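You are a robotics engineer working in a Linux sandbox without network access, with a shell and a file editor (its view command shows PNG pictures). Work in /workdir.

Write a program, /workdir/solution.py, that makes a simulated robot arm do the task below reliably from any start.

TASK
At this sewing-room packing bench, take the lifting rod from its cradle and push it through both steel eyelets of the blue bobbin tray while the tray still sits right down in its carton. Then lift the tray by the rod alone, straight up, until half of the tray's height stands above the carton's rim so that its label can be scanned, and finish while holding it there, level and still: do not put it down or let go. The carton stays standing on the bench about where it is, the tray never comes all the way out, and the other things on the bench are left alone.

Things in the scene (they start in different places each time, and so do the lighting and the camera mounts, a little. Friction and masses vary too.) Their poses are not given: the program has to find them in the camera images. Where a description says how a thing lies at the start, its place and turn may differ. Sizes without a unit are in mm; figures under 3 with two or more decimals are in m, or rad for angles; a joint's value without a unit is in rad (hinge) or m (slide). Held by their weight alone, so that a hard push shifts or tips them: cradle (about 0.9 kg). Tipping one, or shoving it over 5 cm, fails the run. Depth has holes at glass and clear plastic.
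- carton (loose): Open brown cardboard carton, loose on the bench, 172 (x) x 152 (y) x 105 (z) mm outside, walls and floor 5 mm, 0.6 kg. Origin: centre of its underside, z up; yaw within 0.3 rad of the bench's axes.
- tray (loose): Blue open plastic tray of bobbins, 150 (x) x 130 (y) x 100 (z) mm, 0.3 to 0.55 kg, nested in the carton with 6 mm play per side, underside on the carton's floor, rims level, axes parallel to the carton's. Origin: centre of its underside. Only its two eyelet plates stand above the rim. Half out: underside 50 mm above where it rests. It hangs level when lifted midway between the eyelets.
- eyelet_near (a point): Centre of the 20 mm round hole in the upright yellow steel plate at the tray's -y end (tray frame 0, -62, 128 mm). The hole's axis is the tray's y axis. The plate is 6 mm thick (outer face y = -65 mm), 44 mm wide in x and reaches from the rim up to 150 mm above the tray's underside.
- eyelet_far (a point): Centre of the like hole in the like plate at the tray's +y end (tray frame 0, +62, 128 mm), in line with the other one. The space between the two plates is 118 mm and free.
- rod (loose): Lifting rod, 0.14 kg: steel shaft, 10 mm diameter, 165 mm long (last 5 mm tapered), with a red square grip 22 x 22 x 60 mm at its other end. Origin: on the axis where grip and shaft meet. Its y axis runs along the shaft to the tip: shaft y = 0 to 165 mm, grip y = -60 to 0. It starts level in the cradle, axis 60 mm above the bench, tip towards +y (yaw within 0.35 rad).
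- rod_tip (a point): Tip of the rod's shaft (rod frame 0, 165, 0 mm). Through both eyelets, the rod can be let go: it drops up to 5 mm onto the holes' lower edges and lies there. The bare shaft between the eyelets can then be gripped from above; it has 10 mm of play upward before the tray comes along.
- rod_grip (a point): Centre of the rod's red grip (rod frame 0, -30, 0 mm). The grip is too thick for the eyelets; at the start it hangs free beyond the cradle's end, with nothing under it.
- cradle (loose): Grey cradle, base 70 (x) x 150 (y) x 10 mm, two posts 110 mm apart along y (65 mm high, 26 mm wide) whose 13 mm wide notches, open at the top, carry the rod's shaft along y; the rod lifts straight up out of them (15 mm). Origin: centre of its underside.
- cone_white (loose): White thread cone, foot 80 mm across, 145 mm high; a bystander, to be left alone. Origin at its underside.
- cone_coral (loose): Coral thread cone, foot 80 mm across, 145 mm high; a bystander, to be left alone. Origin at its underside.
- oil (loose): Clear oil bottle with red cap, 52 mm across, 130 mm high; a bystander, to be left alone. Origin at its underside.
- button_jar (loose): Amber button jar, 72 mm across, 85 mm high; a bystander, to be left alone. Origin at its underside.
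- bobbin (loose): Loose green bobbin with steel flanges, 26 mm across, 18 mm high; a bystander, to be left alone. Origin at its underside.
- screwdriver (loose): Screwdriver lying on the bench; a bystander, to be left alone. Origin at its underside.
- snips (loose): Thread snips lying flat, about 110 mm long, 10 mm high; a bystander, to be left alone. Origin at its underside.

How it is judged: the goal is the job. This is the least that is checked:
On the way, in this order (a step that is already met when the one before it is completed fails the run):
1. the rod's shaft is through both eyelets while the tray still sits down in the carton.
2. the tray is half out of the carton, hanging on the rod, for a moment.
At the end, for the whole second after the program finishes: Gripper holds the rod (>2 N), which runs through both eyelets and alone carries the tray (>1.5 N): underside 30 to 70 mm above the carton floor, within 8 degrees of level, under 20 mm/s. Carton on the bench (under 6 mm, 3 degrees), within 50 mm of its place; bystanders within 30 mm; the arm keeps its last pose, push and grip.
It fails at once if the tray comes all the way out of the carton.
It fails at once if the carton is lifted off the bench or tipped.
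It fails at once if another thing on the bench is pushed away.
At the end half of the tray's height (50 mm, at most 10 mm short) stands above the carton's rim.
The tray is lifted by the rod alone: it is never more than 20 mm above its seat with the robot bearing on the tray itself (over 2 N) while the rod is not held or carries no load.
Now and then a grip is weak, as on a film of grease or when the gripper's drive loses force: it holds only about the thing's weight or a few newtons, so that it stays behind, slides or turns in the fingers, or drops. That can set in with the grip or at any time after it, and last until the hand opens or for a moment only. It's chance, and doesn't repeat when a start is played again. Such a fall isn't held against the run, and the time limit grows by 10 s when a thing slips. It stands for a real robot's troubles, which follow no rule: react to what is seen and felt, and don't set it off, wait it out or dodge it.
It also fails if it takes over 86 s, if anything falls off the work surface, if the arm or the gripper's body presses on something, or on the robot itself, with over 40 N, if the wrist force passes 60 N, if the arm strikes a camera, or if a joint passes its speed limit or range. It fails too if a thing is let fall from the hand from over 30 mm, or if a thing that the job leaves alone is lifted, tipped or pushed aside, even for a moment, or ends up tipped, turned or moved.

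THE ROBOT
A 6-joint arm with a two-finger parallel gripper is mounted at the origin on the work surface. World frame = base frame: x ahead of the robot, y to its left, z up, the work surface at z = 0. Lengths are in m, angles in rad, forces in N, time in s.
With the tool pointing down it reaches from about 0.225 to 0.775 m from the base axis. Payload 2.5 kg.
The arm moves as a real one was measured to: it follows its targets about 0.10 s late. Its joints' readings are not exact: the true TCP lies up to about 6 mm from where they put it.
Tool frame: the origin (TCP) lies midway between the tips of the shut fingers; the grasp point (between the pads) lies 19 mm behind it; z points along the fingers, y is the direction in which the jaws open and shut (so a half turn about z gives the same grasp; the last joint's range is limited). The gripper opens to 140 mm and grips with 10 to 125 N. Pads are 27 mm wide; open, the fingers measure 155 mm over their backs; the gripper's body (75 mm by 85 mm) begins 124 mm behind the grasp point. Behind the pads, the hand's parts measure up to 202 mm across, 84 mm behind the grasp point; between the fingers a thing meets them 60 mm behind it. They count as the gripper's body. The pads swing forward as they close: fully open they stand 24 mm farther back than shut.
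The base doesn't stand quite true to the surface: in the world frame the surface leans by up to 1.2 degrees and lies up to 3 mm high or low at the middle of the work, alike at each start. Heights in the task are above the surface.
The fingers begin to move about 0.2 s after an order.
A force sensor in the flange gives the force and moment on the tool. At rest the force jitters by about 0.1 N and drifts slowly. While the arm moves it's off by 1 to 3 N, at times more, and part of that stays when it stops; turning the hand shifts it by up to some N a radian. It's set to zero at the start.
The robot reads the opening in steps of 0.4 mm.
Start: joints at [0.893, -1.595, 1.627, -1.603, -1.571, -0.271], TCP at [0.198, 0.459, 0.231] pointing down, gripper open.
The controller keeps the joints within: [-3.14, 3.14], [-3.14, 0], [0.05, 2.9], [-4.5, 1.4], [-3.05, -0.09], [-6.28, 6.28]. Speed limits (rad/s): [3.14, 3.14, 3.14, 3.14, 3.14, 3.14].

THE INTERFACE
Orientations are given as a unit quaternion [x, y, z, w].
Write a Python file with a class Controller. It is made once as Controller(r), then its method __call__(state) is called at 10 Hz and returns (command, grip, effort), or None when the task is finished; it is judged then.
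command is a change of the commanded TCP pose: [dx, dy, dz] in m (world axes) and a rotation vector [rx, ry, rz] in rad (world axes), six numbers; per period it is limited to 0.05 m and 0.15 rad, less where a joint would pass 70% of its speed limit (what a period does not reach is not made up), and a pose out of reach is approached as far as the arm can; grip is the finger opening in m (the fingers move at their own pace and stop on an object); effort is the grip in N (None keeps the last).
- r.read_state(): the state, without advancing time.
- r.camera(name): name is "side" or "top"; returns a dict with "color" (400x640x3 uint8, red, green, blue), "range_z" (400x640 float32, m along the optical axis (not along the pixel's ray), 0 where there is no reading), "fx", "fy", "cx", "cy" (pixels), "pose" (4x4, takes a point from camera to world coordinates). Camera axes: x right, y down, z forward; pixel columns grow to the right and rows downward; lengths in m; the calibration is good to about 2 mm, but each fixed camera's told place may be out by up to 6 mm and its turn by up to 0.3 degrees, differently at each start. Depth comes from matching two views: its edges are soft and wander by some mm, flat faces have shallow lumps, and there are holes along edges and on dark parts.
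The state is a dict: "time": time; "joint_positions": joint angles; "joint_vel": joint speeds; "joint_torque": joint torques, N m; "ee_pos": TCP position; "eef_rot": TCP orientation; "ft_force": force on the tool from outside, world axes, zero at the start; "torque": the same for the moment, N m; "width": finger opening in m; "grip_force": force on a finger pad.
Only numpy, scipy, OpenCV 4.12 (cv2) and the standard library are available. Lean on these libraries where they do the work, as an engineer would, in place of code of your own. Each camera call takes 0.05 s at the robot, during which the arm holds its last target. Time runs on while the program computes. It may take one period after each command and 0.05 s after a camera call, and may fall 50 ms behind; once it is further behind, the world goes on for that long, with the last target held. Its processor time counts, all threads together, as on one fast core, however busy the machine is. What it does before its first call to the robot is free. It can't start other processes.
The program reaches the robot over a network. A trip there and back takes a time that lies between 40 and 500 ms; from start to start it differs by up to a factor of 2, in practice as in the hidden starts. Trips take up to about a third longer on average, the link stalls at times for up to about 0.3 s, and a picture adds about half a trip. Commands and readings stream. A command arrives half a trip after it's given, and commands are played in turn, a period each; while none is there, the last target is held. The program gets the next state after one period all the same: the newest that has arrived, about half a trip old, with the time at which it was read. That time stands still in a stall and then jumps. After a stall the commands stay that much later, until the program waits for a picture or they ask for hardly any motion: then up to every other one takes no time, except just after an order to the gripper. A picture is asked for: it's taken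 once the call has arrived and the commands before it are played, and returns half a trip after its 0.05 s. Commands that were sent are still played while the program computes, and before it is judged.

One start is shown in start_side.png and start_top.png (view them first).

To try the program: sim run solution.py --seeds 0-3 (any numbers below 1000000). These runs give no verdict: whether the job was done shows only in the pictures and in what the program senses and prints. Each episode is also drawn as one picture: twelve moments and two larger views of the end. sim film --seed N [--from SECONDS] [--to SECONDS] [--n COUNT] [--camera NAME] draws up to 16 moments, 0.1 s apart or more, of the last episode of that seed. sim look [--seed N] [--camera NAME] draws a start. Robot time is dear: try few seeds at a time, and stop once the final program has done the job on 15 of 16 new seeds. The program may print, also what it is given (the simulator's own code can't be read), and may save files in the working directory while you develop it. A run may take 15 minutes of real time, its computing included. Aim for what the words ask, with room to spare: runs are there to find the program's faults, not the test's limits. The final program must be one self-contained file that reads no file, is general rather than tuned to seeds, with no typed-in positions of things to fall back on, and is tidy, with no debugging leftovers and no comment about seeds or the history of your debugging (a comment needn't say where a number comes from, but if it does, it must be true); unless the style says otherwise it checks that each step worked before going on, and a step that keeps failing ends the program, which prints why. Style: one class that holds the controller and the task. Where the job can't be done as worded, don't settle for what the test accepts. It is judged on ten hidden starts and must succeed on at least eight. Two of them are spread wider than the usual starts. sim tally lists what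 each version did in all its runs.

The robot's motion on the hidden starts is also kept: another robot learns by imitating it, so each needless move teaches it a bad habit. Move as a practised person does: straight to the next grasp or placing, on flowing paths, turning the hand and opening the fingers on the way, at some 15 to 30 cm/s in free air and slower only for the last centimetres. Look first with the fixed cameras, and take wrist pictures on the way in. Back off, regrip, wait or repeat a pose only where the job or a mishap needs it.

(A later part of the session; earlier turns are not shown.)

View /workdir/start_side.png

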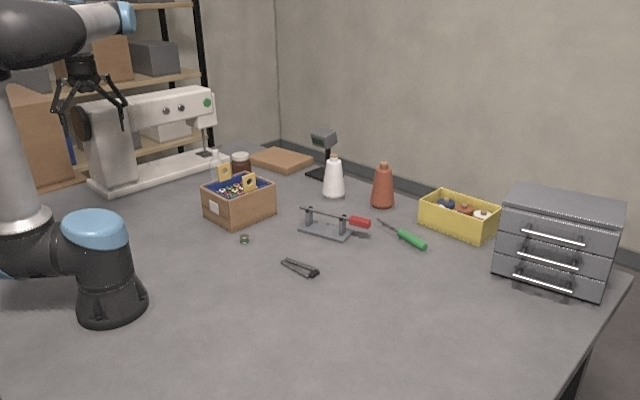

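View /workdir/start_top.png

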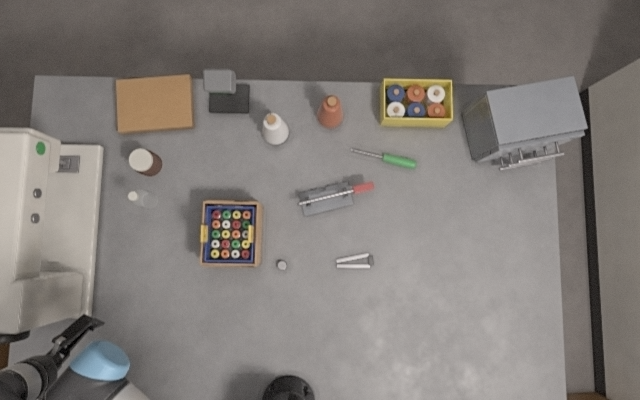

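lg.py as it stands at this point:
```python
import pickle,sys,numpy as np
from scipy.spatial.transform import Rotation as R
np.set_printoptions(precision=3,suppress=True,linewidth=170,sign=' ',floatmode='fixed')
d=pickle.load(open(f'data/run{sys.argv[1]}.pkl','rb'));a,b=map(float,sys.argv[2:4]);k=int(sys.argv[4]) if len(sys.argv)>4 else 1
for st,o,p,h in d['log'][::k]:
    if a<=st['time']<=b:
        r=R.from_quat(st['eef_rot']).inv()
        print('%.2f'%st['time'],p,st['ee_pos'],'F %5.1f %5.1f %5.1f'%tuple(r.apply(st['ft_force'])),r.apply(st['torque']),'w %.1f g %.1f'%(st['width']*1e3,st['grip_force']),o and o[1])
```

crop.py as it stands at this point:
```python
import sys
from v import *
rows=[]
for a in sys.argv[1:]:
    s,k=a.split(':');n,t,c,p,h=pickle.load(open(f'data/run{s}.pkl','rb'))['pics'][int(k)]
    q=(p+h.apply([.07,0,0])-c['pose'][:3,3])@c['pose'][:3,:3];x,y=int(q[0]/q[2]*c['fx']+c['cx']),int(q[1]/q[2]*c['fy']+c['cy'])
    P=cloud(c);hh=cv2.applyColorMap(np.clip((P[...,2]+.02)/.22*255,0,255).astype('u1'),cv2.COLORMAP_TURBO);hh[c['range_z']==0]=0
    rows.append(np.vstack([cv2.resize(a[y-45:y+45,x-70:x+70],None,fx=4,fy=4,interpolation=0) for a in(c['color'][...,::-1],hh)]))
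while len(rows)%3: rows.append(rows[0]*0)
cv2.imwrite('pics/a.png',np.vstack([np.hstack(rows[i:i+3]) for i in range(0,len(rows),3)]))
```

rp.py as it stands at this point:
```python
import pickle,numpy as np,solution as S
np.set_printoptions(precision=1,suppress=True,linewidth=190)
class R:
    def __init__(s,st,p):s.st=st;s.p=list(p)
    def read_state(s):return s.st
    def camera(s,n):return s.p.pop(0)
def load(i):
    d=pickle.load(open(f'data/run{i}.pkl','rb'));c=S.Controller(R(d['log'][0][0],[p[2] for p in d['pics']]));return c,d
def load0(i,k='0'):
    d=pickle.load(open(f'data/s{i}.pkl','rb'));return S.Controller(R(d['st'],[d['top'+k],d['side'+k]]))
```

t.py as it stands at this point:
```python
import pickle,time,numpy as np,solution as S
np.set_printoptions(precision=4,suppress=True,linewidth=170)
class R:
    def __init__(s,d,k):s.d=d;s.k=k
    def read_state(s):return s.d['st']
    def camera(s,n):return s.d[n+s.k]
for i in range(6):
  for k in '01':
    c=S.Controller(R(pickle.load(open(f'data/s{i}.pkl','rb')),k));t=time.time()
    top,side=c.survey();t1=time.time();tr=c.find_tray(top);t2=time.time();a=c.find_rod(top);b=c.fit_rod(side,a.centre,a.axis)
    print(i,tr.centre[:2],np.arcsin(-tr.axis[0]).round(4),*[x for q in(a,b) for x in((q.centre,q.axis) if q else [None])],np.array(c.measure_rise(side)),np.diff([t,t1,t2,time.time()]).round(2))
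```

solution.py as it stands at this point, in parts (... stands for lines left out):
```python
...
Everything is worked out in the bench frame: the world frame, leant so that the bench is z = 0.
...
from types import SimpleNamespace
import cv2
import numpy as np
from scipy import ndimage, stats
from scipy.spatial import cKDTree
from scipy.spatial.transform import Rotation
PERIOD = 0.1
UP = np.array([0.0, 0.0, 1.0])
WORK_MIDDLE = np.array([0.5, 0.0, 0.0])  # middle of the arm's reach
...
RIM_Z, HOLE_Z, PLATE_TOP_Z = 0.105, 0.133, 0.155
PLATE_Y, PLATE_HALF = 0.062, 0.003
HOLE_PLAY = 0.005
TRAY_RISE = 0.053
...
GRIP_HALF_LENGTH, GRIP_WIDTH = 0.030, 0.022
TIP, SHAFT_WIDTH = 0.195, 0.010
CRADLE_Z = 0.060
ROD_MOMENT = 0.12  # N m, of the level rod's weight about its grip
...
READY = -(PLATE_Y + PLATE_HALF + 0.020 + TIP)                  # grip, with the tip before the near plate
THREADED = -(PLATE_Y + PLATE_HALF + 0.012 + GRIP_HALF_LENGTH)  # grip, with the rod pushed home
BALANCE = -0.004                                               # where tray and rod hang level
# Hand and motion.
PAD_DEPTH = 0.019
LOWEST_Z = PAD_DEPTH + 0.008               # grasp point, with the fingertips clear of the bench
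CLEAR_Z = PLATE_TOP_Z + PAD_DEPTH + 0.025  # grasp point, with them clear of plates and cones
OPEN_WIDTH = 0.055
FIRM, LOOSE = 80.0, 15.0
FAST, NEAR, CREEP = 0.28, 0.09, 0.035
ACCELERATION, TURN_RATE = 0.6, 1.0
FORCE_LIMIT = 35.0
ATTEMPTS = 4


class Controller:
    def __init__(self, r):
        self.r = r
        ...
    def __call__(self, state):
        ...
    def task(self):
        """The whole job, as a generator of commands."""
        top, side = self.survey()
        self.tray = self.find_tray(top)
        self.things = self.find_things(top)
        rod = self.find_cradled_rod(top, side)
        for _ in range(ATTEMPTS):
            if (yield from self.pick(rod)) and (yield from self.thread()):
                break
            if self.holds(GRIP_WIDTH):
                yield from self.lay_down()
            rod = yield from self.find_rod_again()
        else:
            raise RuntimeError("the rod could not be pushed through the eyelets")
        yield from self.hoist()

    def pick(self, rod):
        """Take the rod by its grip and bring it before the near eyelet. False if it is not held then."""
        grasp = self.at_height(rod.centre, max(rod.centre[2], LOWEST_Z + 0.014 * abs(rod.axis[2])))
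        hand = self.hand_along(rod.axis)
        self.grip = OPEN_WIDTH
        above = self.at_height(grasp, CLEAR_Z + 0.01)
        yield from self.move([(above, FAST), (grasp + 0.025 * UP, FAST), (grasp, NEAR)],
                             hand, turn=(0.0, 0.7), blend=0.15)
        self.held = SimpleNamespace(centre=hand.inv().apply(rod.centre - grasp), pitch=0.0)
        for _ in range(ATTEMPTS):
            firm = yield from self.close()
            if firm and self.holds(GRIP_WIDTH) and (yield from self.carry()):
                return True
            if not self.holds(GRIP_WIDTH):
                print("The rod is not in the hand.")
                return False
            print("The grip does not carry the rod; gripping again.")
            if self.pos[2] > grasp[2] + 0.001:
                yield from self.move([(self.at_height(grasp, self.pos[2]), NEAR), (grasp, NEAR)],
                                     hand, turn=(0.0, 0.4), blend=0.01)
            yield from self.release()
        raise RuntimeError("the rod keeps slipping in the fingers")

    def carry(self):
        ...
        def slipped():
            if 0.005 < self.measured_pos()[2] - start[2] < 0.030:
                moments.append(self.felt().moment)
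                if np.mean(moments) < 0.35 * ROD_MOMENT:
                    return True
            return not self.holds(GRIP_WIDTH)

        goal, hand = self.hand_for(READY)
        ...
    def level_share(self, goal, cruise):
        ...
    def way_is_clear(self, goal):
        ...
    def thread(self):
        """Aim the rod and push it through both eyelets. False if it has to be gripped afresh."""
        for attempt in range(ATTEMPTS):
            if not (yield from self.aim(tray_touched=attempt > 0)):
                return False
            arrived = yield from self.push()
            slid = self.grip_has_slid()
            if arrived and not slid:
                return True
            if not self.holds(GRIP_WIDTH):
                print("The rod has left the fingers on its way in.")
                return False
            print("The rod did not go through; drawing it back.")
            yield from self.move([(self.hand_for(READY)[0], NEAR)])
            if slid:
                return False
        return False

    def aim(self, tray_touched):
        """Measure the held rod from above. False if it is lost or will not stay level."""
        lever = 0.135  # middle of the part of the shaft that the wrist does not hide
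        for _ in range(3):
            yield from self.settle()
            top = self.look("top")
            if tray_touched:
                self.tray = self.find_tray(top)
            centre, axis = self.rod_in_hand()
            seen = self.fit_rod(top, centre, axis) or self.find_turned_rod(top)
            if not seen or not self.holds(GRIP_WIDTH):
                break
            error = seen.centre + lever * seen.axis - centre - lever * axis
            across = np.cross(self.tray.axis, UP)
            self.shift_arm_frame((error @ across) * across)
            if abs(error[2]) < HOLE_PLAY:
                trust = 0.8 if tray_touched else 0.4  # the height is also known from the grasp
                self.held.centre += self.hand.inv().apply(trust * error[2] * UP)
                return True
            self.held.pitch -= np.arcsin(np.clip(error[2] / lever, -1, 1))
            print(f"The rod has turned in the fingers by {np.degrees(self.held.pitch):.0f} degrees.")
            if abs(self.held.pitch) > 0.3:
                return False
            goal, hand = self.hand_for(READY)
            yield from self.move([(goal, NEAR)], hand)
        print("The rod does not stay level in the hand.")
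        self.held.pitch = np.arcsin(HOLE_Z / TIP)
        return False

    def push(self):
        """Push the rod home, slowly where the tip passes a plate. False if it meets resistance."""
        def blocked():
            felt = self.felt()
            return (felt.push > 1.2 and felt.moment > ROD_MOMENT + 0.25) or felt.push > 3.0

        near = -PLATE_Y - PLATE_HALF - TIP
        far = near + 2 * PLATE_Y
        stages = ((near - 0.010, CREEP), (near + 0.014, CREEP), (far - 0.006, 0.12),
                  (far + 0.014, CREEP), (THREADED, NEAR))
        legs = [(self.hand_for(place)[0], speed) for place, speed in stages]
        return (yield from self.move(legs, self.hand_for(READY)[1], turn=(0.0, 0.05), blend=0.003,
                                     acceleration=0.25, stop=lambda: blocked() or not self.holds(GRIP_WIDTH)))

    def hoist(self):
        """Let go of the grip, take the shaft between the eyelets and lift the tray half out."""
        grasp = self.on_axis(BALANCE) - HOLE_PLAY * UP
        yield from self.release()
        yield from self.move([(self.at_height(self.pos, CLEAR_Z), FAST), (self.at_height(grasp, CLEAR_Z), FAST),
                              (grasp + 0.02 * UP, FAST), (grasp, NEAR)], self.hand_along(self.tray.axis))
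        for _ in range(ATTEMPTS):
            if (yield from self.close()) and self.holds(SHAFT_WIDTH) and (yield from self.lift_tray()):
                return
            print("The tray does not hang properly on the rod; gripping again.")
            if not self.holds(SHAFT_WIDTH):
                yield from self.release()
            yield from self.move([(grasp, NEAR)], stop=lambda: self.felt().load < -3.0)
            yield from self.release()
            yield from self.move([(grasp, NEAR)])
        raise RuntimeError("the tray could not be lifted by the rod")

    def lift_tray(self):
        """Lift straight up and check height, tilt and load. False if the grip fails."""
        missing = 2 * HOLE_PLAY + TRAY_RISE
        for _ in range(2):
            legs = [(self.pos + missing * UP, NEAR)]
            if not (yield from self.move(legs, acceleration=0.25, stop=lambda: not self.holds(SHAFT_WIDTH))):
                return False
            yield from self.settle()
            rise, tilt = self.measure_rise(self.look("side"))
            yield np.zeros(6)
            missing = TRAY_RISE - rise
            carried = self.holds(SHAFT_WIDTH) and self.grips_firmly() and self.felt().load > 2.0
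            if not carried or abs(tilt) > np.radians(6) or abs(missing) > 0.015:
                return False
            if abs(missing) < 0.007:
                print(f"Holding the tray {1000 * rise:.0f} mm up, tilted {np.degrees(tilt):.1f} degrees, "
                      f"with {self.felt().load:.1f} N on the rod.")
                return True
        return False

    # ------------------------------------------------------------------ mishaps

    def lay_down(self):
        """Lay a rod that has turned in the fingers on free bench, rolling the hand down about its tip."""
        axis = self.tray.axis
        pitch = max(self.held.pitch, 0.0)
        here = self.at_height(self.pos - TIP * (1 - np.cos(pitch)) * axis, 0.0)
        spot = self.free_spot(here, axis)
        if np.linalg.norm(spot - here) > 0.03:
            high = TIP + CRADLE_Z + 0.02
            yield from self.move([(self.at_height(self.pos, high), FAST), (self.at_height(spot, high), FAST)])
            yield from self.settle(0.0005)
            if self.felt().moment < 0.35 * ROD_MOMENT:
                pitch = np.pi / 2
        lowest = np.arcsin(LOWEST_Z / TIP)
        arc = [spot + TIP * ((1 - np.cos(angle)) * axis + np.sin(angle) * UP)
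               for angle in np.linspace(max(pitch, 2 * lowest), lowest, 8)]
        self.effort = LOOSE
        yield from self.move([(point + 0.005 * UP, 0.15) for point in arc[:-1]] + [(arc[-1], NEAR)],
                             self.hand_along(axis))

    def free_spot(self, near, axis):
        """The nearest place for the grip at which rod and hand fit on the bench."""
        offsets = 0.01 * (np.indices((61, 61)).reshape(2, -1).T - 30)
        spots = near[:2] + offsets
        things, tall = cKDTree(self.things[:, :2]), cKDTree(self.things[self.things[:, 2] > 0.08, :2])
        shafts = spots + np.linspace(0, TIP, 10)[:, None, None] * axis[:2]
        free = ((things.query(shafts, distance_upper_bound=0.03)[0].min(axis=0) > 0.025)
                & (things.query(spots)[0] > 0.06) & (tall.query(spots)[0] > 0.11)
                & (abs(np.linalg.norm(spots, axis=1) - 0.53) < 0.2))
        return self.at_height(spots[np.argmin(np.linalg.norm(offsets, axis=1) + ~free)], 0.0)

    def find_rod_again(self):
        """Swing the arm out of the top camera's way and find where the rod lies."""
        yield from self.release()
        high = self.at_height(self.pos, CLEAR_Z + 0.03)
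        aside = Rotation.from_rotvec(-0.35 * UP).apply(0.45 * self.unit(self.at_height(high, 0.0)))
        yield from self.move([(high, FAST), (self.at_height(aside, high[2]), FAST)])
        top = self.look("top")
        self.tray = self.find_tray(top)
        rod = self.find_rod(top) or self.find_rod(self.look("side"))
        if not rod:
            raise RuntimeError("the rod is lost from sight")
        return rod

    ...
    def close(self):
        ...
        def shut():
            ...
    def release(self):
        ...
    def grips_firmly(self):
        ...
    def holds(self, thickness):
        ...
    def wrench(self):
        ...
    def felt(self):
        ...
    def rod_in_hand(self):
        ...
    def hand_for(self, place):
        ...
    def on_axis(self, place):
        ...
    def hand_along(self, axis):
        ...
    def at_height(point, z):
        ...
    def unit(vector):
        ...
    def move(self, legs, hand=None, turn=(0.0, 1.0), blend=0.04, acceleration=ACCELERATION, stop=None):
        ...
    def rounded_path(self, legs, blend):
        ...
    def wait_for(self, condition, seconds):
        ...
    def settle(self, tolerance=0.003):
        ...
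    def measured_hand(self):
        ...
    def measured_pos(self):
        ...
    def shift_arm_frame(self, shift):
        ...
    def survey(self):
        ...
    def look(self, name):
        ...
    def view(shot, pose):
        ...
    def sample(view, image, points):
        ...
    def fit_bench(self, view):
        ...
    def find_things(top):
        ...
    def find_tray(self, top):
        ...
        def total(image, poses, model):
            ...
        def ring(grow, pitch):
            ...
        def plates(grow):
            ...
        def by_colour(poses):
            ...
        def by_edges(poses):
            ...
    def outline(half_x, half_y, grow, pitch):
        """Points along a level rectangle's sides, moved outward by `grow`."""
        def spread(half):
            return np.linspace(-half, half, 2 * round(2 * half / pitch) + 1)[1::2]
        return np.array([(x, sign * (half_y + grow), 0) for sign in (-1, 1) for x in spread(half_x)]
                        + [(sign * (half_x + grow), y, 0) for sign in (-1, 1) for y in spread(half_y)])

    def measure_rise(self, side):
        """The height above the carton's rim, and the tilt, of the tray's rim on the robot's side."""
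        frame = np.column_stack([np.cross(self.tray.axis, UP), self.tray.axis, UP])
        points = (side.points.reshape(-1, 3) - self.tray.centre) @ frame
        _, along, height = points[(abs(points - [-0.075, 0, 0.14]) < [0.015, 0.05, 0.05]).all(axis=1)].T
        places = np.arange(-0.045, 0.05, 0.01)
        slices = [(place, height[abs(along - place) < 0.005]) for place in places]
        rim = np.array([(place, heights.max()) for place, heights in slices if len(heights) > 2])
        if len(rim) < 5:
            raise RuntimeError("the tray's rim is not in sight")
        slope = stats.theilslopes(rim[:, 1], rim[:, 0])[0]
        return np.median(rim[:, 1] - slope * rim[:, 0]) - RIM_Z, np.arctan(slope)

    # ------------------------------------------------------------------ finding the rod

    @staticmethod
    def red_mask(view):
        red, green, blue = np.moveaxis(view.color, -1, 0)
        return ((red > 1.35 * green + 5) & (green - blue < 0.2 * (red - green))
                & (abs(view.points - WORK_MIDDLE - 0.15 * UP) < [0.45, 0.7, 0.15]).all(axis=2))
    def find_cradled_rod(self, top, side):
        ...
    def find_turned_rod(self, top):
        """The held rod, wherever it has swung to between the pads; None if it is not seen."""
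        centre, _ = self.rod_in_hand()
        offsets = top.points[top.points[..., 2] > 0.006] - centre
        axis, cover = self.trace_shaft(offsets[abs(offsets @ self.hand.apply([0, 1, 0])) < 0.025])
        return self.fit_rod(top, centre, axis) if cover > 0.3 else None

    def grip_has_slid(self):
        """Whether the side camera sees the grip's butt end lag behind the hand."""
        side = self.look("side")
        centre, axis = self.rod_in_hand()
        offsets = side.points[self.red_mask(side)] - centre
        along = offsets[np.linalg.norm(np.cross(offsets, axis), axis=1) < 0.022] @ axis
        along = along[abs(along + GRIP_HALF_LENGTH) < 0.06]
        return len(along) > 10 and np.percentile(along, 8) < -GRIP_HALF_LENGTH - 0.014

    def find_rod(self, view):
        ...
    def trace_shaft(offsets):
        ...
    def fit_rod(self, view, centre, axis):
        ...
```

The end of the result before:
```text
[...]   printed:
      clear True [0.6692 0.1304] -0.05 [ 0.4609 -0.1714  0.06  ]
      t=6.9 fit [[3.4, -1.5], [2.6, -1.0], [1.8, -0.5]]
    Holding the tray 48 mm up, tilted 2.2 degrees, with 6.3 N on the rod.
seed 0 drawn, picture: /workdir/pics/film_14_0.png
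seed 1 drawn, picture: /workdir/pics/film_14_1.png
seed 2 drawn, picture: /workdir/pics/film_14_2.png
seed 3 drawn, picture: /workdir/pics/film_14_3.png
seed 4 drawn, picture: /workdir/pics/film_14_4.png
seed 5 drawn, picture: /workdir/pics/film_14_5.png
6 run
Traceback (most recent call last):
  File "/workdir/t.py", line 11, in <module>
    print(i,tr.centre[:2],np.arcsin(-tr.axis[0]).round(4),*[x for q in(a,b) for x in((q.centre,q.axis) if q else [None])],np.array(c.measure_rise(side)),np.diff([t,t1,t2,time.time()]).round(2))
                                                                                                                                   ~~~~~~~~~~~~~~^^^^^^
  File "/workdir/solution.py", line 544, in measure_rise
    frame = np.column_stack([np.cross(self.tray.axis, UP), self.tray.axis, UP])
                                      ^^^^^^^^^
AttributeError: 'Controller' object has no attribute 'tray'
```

```bash
cd /workdir; sed -i 's/tr=c.find_tray/tr=c.tray=c.find_tray/' t.py; python3 t.py; python3 lg.py 3 13.5 30 2; python3 crop.py 3:4 3:5 1:4 0:4 5:4 4:4 1:3 0:3 5:3
```

View /workdir/pics/a.png

```text
0 [0.6684 0.0047] -0.57 [ 0.4134 -0.2929  0.0591] [0.3365 0.9415 0.0176] [ 0.4097 -0.2976  0.0609] [ 0.3301  0.9438 -0.0181] [-0.0032  0.0269] [0.04 0.04 0.1 ]
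0 [0.6686 0.0041] -0.5676 [ 0.4142 -0.2939  0.0593] [0.3374 0.9412 0.0195] [ 0.4101 -0.2951  0.0602] [ 0.3423  0.9394 -0.0187] [-0.0025 -0.0013] [0.04 0.03 0.08]
1 [0.4864 0.253 ] 0.2484 [ 0.4187 -0.3164  0.0616] [-0.0374  0.9993 -0.003 ] [ 0.4217 -0.3235  0.0604] [-0.026   0.9996 -0.0068] [-0.0004  0.0052] [0.02 0.03 0.16]
1 [0.4858 0.2531] 0.2472 [ 0.4179 -0.3175  0.0614] [-0.0364  0.9993 -0.0029] [ 0.4214 -0.3216  0.0597] [-0.0417  0.9991  0.005 ] [-0.0003 -0.0069] [0.01 0.03 0.11]
2 [0.653 0.194] -0.2424 [ 0.619  -0.2863  0.0591] [0.057  0.9984 0.0012] [ 0.6121 -0.2825  0.0611] [ 0.0694  0.9967 -0.0413] [-0.0044 -0.024 ] [0.02 0.03 0.07]
2 [0.6532 0.1934] -0.2424 [ 0.6186 -0.2853  0.0599] [0.0734 0.9973 0.0076] [ 0.6127 -0.2769  0.0597] [ 0.0727  0.9971 -0.0218] [-0.0035 -0.012 ] [0.01 0.03 0.08]
3 [0.4876 0.1878] 0.0876 [ 0.5748 -0.3799  0.061 ] [-0.0194  0.9998  0.0056] [ 0.5702 -0.377   0.0616] [-0.0138  0.9997 -0.0191] [-0.      0.0168] [0.03 0.03 0.1 ]
3 [0.4872 0.1878] 0.0876 [ 0.5735 -0.38    0.0612] [-0.0207  0.9997  0.0145] [ 0.5712 -0.3777  0.0603] [-0.0107  0.9999 -0.0066] [-0.0002  0.0419] [0.01 0.04 0.13]
4 [0.5395 0.1033] -0.39 [ 0.5132 -0.2398  0.061 ] [0.0483 0.9988 0.0084] [ 0.5139 -0.239   0.0587] [0.0547 0.9985 0.0042] [-0.0015 -0.0153] [0.01 0.03 0.2 ]
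4 [0.5397 0.1035] -0.3924 [ 0.5151 -0.2402  0.0601] [0.0401 0.9991 0.0106] [ 0.5148 -0.2384  0.0597] [0.0406 0.9991 0.0085] [-0.0011  0.0327] [0.01 0.03 0.17]
5 [0.6692 0.1304] 0.048 [ 0.4609 -0.1714  0.0603] [-0.0281  0.9995  0.0164] [ 0.4546 -0.1733  0.0579] [-0.0099  0.9999  0.0097] [-0.0024 -0.0294] [0.01 0.03 0.19]
5 [0.6696 0.1302] 0.048 [ 0.4611 -0.1709  0.0593] [-0.0279  0.9995  0.0162] [ 0.4542 -0.1743  0.0582] [-0.0056  0.9999 -0.0088] [-0.003  -0.0332] [0.01 0.03 0.15]
13.69 [ 0.488  0.184  0.139] [ 0.483  0.187  0.151] F   0.6  -1.4  -0.4 [ 0.021  0.156 -0.016] w 54.8 g 0.0 0.055
13.88 [ 0.488  0.184  0.128] [ 0.482  0.188  0.127] F  -0.2  -1.2   0.0 [-0.004  0.063 -0.011] w 54.8 g 0.0 0.055
14.09 [ 0.488  0.184  0.128] [ 0.482  0.187  0.108] F   0.5  -1.5   0.8 [-0.003  0.062 -0.011] w 54.8 g 0.0 0.0
14.29 [ 0.488  0.184  0.128] [ 0.482  0.187  0.102] F   0.3  -0.6   0.4 [ 0.007  0.055 -0.005] w 54.8 g 0.0 0.0
14.48 [ 0.488  0.184  0.128] [ 0.482  0.187  0.102] F   0.2  -0.7   0.2 [ 0.002  0.055 -0.005] w 22.3 g 0.0 0.0
14.69 [ 0.488  0.184  0.133] [ 0.483  0.187  0.103] F   0.1  -0.9  -2.7 [-0.032  0.017 -0.007] w 5.3 g 79.4 0.0
14.88 [ 0.488  0.184  0.146] [ 0.482  0.187  0.103] F   0.4  -1.1   1.4 [-0.038  0.069 -0.020] w 9.4 g 9.0 0.0
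15.08 [ 0.488  0.184  0.164] [ 0.482  0.187  0.110] F  -0.2  -1.2   2.0 [-0.020  0.047 -0.012] w 9.4 g 7.1 0.0
15.28 [ 0.488  0.184  0.173] [ 0.483  0.188  0.126] F   0.1  -1.2   1.1 [-0.017  0.044 -0.013] w 0.4 g 0.0 0.055
15.48 [ 0.488  0.184  0.173] [ 0.483  0.188  0.143] F   0.4  -0.5  -0.2 [ 0.013  0.051 -0.010] w 0.0 g 0.0 0.055
15.68 [ 0.488  0.184  0.173] [ 0.483  0.188  0.147] F   0.4  -0.6   0.7 [ 0.004  0.052  0.005] w 7.9 g 0.0 0.055
15.88 [ 0.488  0.184  0.163] [ 0.483  0.188  0.147] F   0.3  -0.4   0.6 [-0.004  0.047  0.003] w 54.4 g 0.0 0.055
16.09 [ 0.488  0.184  0.146] [ 0.483  0.188  0.145] F   0.3  -1.2   0.3 [ 0.009  0.054 -0.001] w 54.8 g 0.0 0.055
16.29 [ 0.488  0.184  0.131] [ 0.483  0.188  0.132] F   0.1  -1.0  -0.6 [-0.002  0.044 -0.017] w 54.8 g 0.0 0.055
16.49 [ 0.488  0.184  0.128] [ 0.482  0.188  0.115] F   0.2  -1.0   0.5 [ 0.008  0.051 -0.007] w 54.8 g 0.0 0.055
16.69 [ 0.488  0.184  0.128] [ 0.482  0.187  0.104] F  -0.1  -1.0   0.5 [-0.017  0.050  0.000] w 54.8 g 0.0 0.0
16.89 [ 0.488  0.184  0.128] [ 0.482  0.187  0.102] F   0.3  -1.3   0.3 [-0.000  0.056 -0.009] w 54.8 g 0.0 0.0
17.09 [ 0.488  0.184  0.128] [ 0.482  0.187  0.102] F   0.4  -1.0   0.1 [ 0.001  0.061 -0.009] w 20.0 g 0.0 0.0
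17.29 [ 0.488  0.184  0.133] [ 0.483  0.187  0.103] F   0.3  -1.1  -2.8 [ 0.069  0.052 -0.004] w 5.3 g 79.4 0.0
17.49 [ 0.488  0.184  0.146] [ 0.482  0.187  0.103] F   0.5  -0.7   2.3 [-0.035  0.066 -0.013] w 8.3 g 21.9 0.0
17.69 [ 0.488  0.184  0.164] [ 0.482  0.187  0.110] F  -0.3  -0.1   4.7 [-0.059 -0.299  0.019] w 4.9 g 80.0 0.0
17.89 [ 0.488  0.184  0.181] [ 0.482  0.188  0.126] F   0.2  -1.1   6.9 [ 0.007 -0.075 -0.003] w 4.9 g 79.8 0.0
18.08 [ 0.488  0.184  0.190] [ 0.482  0.188  0.142] F   0.6  -0.9   6.8 [ 0.038  0.060 -0.009] w 4.9 g 79.8 0.0
18.29 [ 0.488  0.184  0.191] [ 0.482  0.189  0.157] F   1.0  -0.2   6.2 [ 0.016  0.039 -0.009] w 4.9 g 79.9 0.0
18.49 [ 0.488  0.184  0.191] [ 0.482  0.189  0.164] F   0.1  -0.5   6.5 [ 0.009  0.054 -0.000] w 4.9 g 79.8 0.0
Traceback (most recent call last):
  File "/workdir/crop.py", line 5, in <module>
    s,k=a.split(':');n,t,c,p,h=pickle.load(open(f'data/run{s}.pkl','rb'))['pics'][int(k)]
                               ~~~~~~~~~~~~~~~~~~~~~~~~~~~~~~~~~~~~~~~~~~~~~~~~~~^^^^^^^^
IndexError: list index out of range
```

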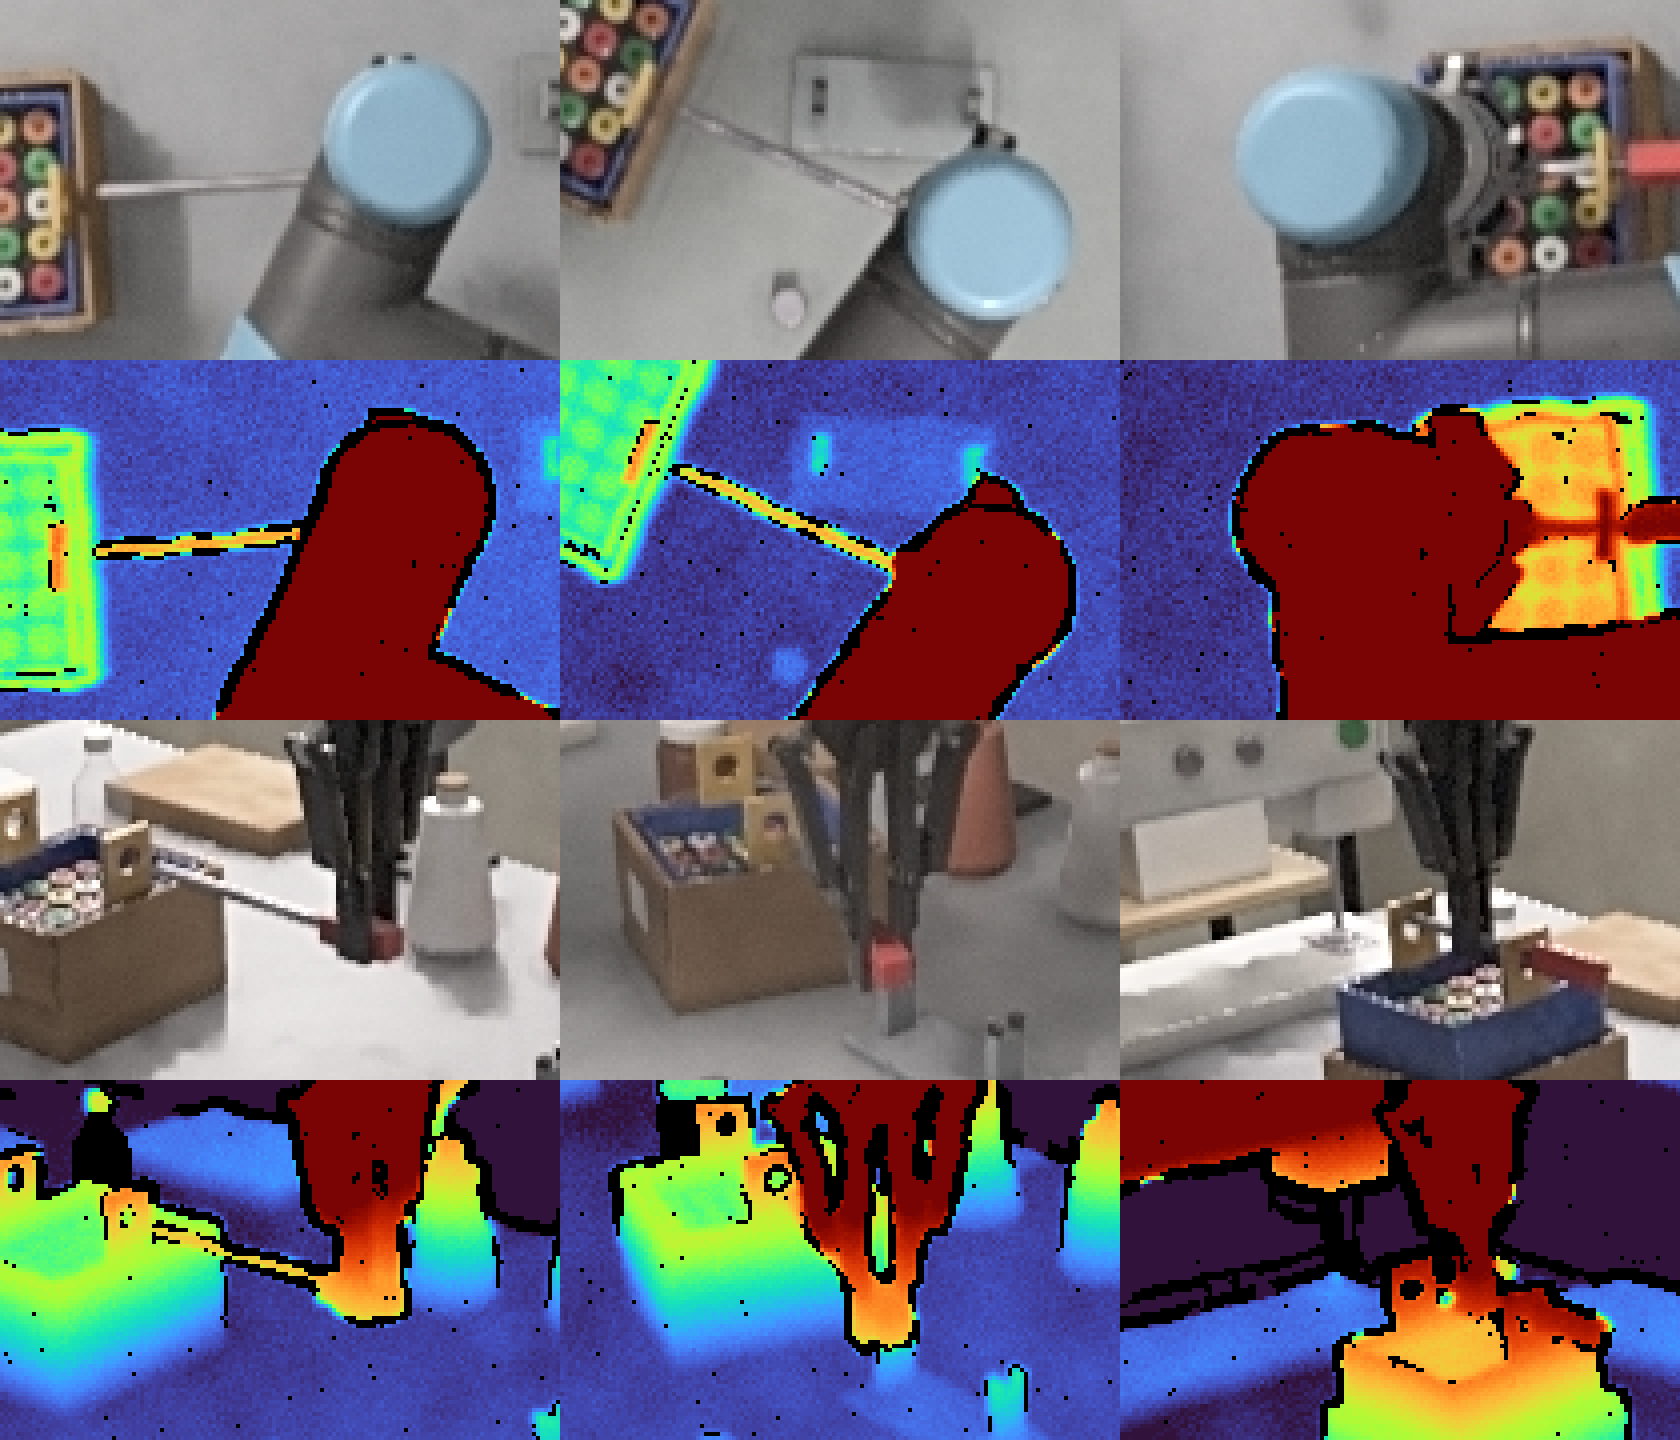

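```bash
cd /workdir; cat > ed.py <<'E'
s=open('solution.py').read()
def between(a,b,new):
    global s
    i=s.index(a);j=s.index(b,i) if b else len(s);s=s[:i]+new+s[j:]
def rep(a,b):
    global s
    assert s.count(a)==1,a
    s=s.replace(a,b)
rep('''        rod = self.find_cradled_rod(top, side)
''','''        rod = self.cradle = self.find_cradled_rod(top, side)
''')
rep('''"""Take the rod by its grip and bring it before the near eyelet. False if it is not held then."""''','''"""Take the rod by its grip and carry it towards the near eyelet. False if it is lost."""''')
between('''            firm = yield from self.close()''','''            print("The grip does not carry''','''            if (yield from self.close()) and self.holds(GRIP_WIDTH) and (yield from self.carry()):
                return True
            if not self.holds(GRIP_WIDTH):
                print("The rod is not in the hand.")
                return False
            if np.linalg.norm(self.measured_pos() - grasp) > 0.04:
                print("The grip has weakened on the way; looking at the rod.")
                return True
''')
rep('''            return not self.holds(GRIP_WIDTH)

        goal''','''            return not (self.holds(GRIP_WIDTH) and self.grips_firmly())

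        goal''')
between('''    def aim(self''','''    def hoist''','''    def aim(self, tray_touched):
        """Measure the held rod from above and line it up. False if it is lost or will not stay level."""
        lever = 0.135  # middle of the part of the shaft that the wrist does not hide
        for _ in range(ATTEMPTS):
            yield from self.settle()
            top = self.look("top")
            if tray_touched:
                self.tray = self.find_tray(top)
            centre, axis = self.rod_in_hand()
            seen = self.fit_rod(top, centre, axis) or self.find_turned_rod(top)
            if not seen or not self.holds(GRIP_WIDTH):
                print("The rod has swung down or fallen.")
                self.held.pitch = np.arcsin(min(self.pos[2] / TIP, 1.0))
                return False
            error = seen.centre + lever * seen.axis - centre - lever * axis
            turned = abs(error[2]) > HOLE_PLAY
            if turned:
                self.held.pitch -= np.arcsin(np.clip(error[2] / lever, -1, 1))
                print(f"The rod has turned in the fingers by {np.degrees(self.held.pitch):.0f} degrees.")
            else:
                across = self.hand.apply([0, 1, 0])
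                self.shift_arm_frame((error @ across) * across)
                trust = 0.8 if tray_touched or self.held.pitch else 0.4  # else the grasp gives the height too
                self.held.centre += self.hand.inv().apply(trust * error[2] * UP)
            if abs(self.held.pitch) > MAX_PITCH or not self.grips_firmly():
                return False
            goal, hand = self.hand_for(READY)
            if not turned and np.linalg.norm(goal - self.pos) < 0.018 and (hand * self.hand.inv()).magnitude() < 0.02:
                return True
            yield from self.move([(goal, 0.15)], hand, turn=(0.0, 0.5))
        return False

    def push(self):
        """Push the rod home, slowly where the tip passes a plate. False if it does not get there."""
        near = -PLATE_Y - PLATE_HALF - TIP  # the grip's place when the tip reaches the near plate
        far = near + 2 * PLATE_Y

        def passed(place):
            return (self.measured_pos() - self.hand_for(place)[0]) @ self.tray.axis > 0.008

        def blocked():
            felt = self.felt()
            return (felt.push > 3.0 or (felt.push > 1.2 and felt.moment > ROD_MOMENT + 0.25)
                    or not self.holds(GRIP_WIDTH))

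        stages = ((near - 0.010, CREEP), (near + 0.014, CREEP), (far - 0.006, 0.12),
                  (far + 0.014, CREEP), (THREADED, NEAR))
        legs = [(self.hand_for(place)[0], speed) for place, speed in stages]
        if (yield from self.move(legs, self.hand_for(READY)[1], turn=(0.0, 0.05), blend=0.003, acceleration=GENTLE,
                                 stop=lambda: blocked() or not (self.grips_firmly() or passed(far)))):
            return True
        if self.grips_firmly() or not passed(near):
            return False
        print("The grip has weakened; levering the tip up over the near eyelet.")
        self.effort = LOOSE
        stages = ((far - 0.012, 0.008, NEAR), (far + 0.014, 0.008, CREEP), (THREADED, HOLE_PLAY, CREEP))
        legs = [(self.hand_for(place)[0] - dip * UP, speed) for place, dip, speed in stages]
        yield from self.move(legs[:1], acceleration=GENTLE)
        yield from self.settle()
        return (yield from self.move(legs[1:], acceleration=GENTLE, stop=blocked))

''')
between('''    def lift_tray''','''    def find_rod_again''','''    def lift_tray(self):
        """Lift straight up, then check and if need be trim height and tilt. False if the grip fails."""
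        firm = [True]

        def lost():
            firm.append(self.grips_firmly())
            return not (self.holds(SHAFT_WIDTH) and any(firm[-2:]))

        missing, tilt = 2 * HOLE_PLAY + TRAY_RISE, 0.0
        for _ in range(3):
            hand = Rotation.from_rotvec(tilt * np.cross(UP, self.tray.axis)) * self.hand
            if not (yield from self.move([(self.pos + missing * UP, NEAR)], hand, acceleration=GENTLE, stop=lost)):
                return False
            yield from self.settle()
            rise, tilt = self.measure_rise(self.look("side"))
            yield np.zeros(6)
            missing = TRAY_RISE - rise
            carried = self.holds(SHAFT_WIDTH) and self.grips_firmly() and self.felt().load > 2.0
            if not carried or abs(tilt) > np.radians(10) or abs(missing) > 0.015:
                return False
            if abs(missing) < 0.007 and abs(tilt) < np.radians(4):
                print(f"Holding the tray {1000 * rise:.0f} mm up, tilted {np.degrees(tilt):.1f} degrees, "
                      f"with {self.felt().load:.1f} N in the hand.")
                return True
        return False

    # ------------------------------------------------------------------ mishaps

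    def lay_down(self):
        """Lay a rod that has turned in the fingers on free bench, lowering the hand about its tip."""
        axis = np.cross(UP, self.hand.apply([0, 1, 0]))
        steepest, lowest = np.arcsin(np.minimum([self.pos[2] / TIP, LOWEST_Z / TIP], 0.9))
        tip = self.free_spot(self.pos + TIP * np.cos(steepest) * axis, axis)
        arc = [tip + TIP * (np.sin(angle) * UP - np.cos(angle) * axis) for angle in np.linspace(steepest, lowest, 5)]
        self.effort = LOOSE
        yield from self.move([(point, 0.15) for point in arc[:-1]] + [(arc[-1], NEAR)], self.hand_along(axis),
                             stop=lambda: not self.holds(GRIP_WIDTH))

    def free_spot(self, tip, axis):
        """The nearest place for the tip that leaves room for rod and hand, and that it can be trailed to."""
        offsets = self.things - self.cradle.centre
        on_cradle = ((abs(offsets @ self.cradle.axis - 0.08) < 0.125)
                     & (abs(offsets @ np.cross(self.cradle.axis, UP)) < 0.045))

        def crowding(things, places, room):
            distance = cKDTree(things[:, :2]).query(places[..., :2], distance_upper_bound=room)[0]
            return np.maximum(room - distance.min(axis=0), 0)

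        shifts = 0.015 * (np.indices((33, 33, 1)).reshape(3, -1).T - [16, 16, 0])
        tips = self.at_height(tip, 0.0) + shifts
        grips = tips - TIP * axis
        share = np.linspace(0, 1, 12)[:, None, None]
        trouble = (crowding(self.things, grips + share * TIP * axis, 0.025)
                   + crowding(self.things, grips[None], 0.06)
                   + crowding(self.things[self.things[:, 2] > 0.08], grips - share * shifts, 0.10)
                   + crowding(self.things[~on_cradle], tips - share * shifts, 0.025)
                   + np.maximum(abs(np.linalg.norm(grips, axis=1) - 0.52) - 0.2, 0))
        return tips[np.argmin(np.linalg.norm(shifts, axis=1) + 30 * trouble)]

''')
rep('''                self.held.pitch = np.arcsin(min(self.pos[2] / TIP, 1.0))
''','')
rep("ACCELERATION, TURN_RATE = 0.6, 1.0\n","ACCELERATION, GENTLE = 0.6, 0.25\nTURN_RATE = 1.0\nMAX_PITCH = 0.45  # the most that the hand leans to make up for a rod that has turned in it\n")
between('''    def measure_rise''','''    # ------------------------------------------------------------------ finding the rod''','''    def measure_rise(self, side):
        """How high the tray's rim stands above the carton's, and its tilt along the rod."""
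        frame = np.column_stack([np.cross(self.tray.axis, UP), self.tray.axis, UP])
        points = (side.points.reshape(-1, 3) - self.tray.centre) @ frame
        points = points[(abs(points - 0.14 * UP) < [0.095, 0.085, 0.05]).all(axis=1)]
        places = self.outline(0.075, 0.065, -0.002, 0.01)[:, :2]
        places = places[abs(places[:, 0]) > 0.045]
        groups = cKDTree(points[:, :2]).query_ball_point(places, 0.012)
        rim = np.array([(y, points[group, 2].max()) for (_, y), group in zip(places, groups) if len(group) > 8])
        if len(rim) < 8:
            raise RuntimeError("the tray's rim is not in sight")
        slope, height = stats.theilslopes(rim[:, 1], rim[:, 0], method="joint")[:2]
        return height - RIM_Z, np.arctan(slope)

''')
rep("def grip_has_slid(self):\n        \"\"\"Whether the side camera sees the grip's butt end lag behind the hand.","def measure_slide(self):\n        \"\"\"How far the side camera sees the grip's butt end lag behind its place in the hand.")
rep("return len(along) > 10 and np.percentile(along, 8) < -GRIP_HALF_LENGTH - 0.014","return -GRIP_HALF_LENGTH - np.percentile(along, 8) if len(along) > 10 else 0.0")
rep("slid = self.grip_has_slid()","slid = self.measure_slide() > 0.014")
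open('solution.py','w').write(s)
E
python3 ed.py; cat > t3.py <<'E'
from rp import *
import sys
from types import SimpleNamespace as N
for i in map(int,sys.argv[1:]):
    c,d=load(i);top,side=c.survey();c.tray=c.find_tray(top);c.find_cradled_rod(top,side)
    r0=c.measure_rise(side);c.look('top');c.pos,c.hand=d['pics'][3][3:];c.held=N(centre=np.zeros(3),pitch=0)
    v=c.view(d['pics'][3][2],c.mounts['side']);o=v.points[c.red_mask(v)]-c.pos;ax=c.tray.axis;al=o[np.linalg.norm(np.cross(o,ax),axis=1)<.022]@ax
    sl=c.measure_slide();r1=c.measure_rise(c.look('side'))
    g=[(round(s['time'],1),round(s['grip_force'])) for s,o,_,_ in d['log'] if 0<s['grip_force']<60]
    print(i,np.array(r0)*[1e3,57],np.array(r1)*[1e3,57],'slide %.1f'%(sl*1e3),len(al),np.percentile(al,(2,8,20,40))*1e3,g)
E
python3 t3.py 0 1 2 3 4 5;python3 crop.py 3:4 1:4 0:4 1:3 0:3 5:3
```

View /workdir/pics/a.png

```text
0 [-1.5  0.4] [48.8 -0.3] slide 1.7 126 [-32.5 -31.7 -29.  -23.3] [(5.2, 0)]
1 [0.4 0.2] [51.3  0.8] slide -0.9 109 [-31.  -28.9 -25.1 -20.4] []
2 [-0.8  0. ] [48.9 -0.1] slide -5.1 90 [-27.1 -24.9 -21.8 -16.6] []
3 [-0.3  1.4] [47.3  3.3] slide -2.0 77 [-30.9 -27.9 -25.5 -21. ] [(5.7, 8), (14.9, 9), (15.0, 8), (15.1, 7), (15.2, 6), (17.5, 22), (17.6, 21)]
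4 [ 0.5 -0.3] [47.9 -0.2] slide 1.3 105 [-33.  -31.3 -28.5 -24.5] []
5 [-2.3 -1.7] [47.7  1. ] slide -2.3 91 [-29.1 -27.7 -24.7 -18.6] [(4.8, 59)]
```

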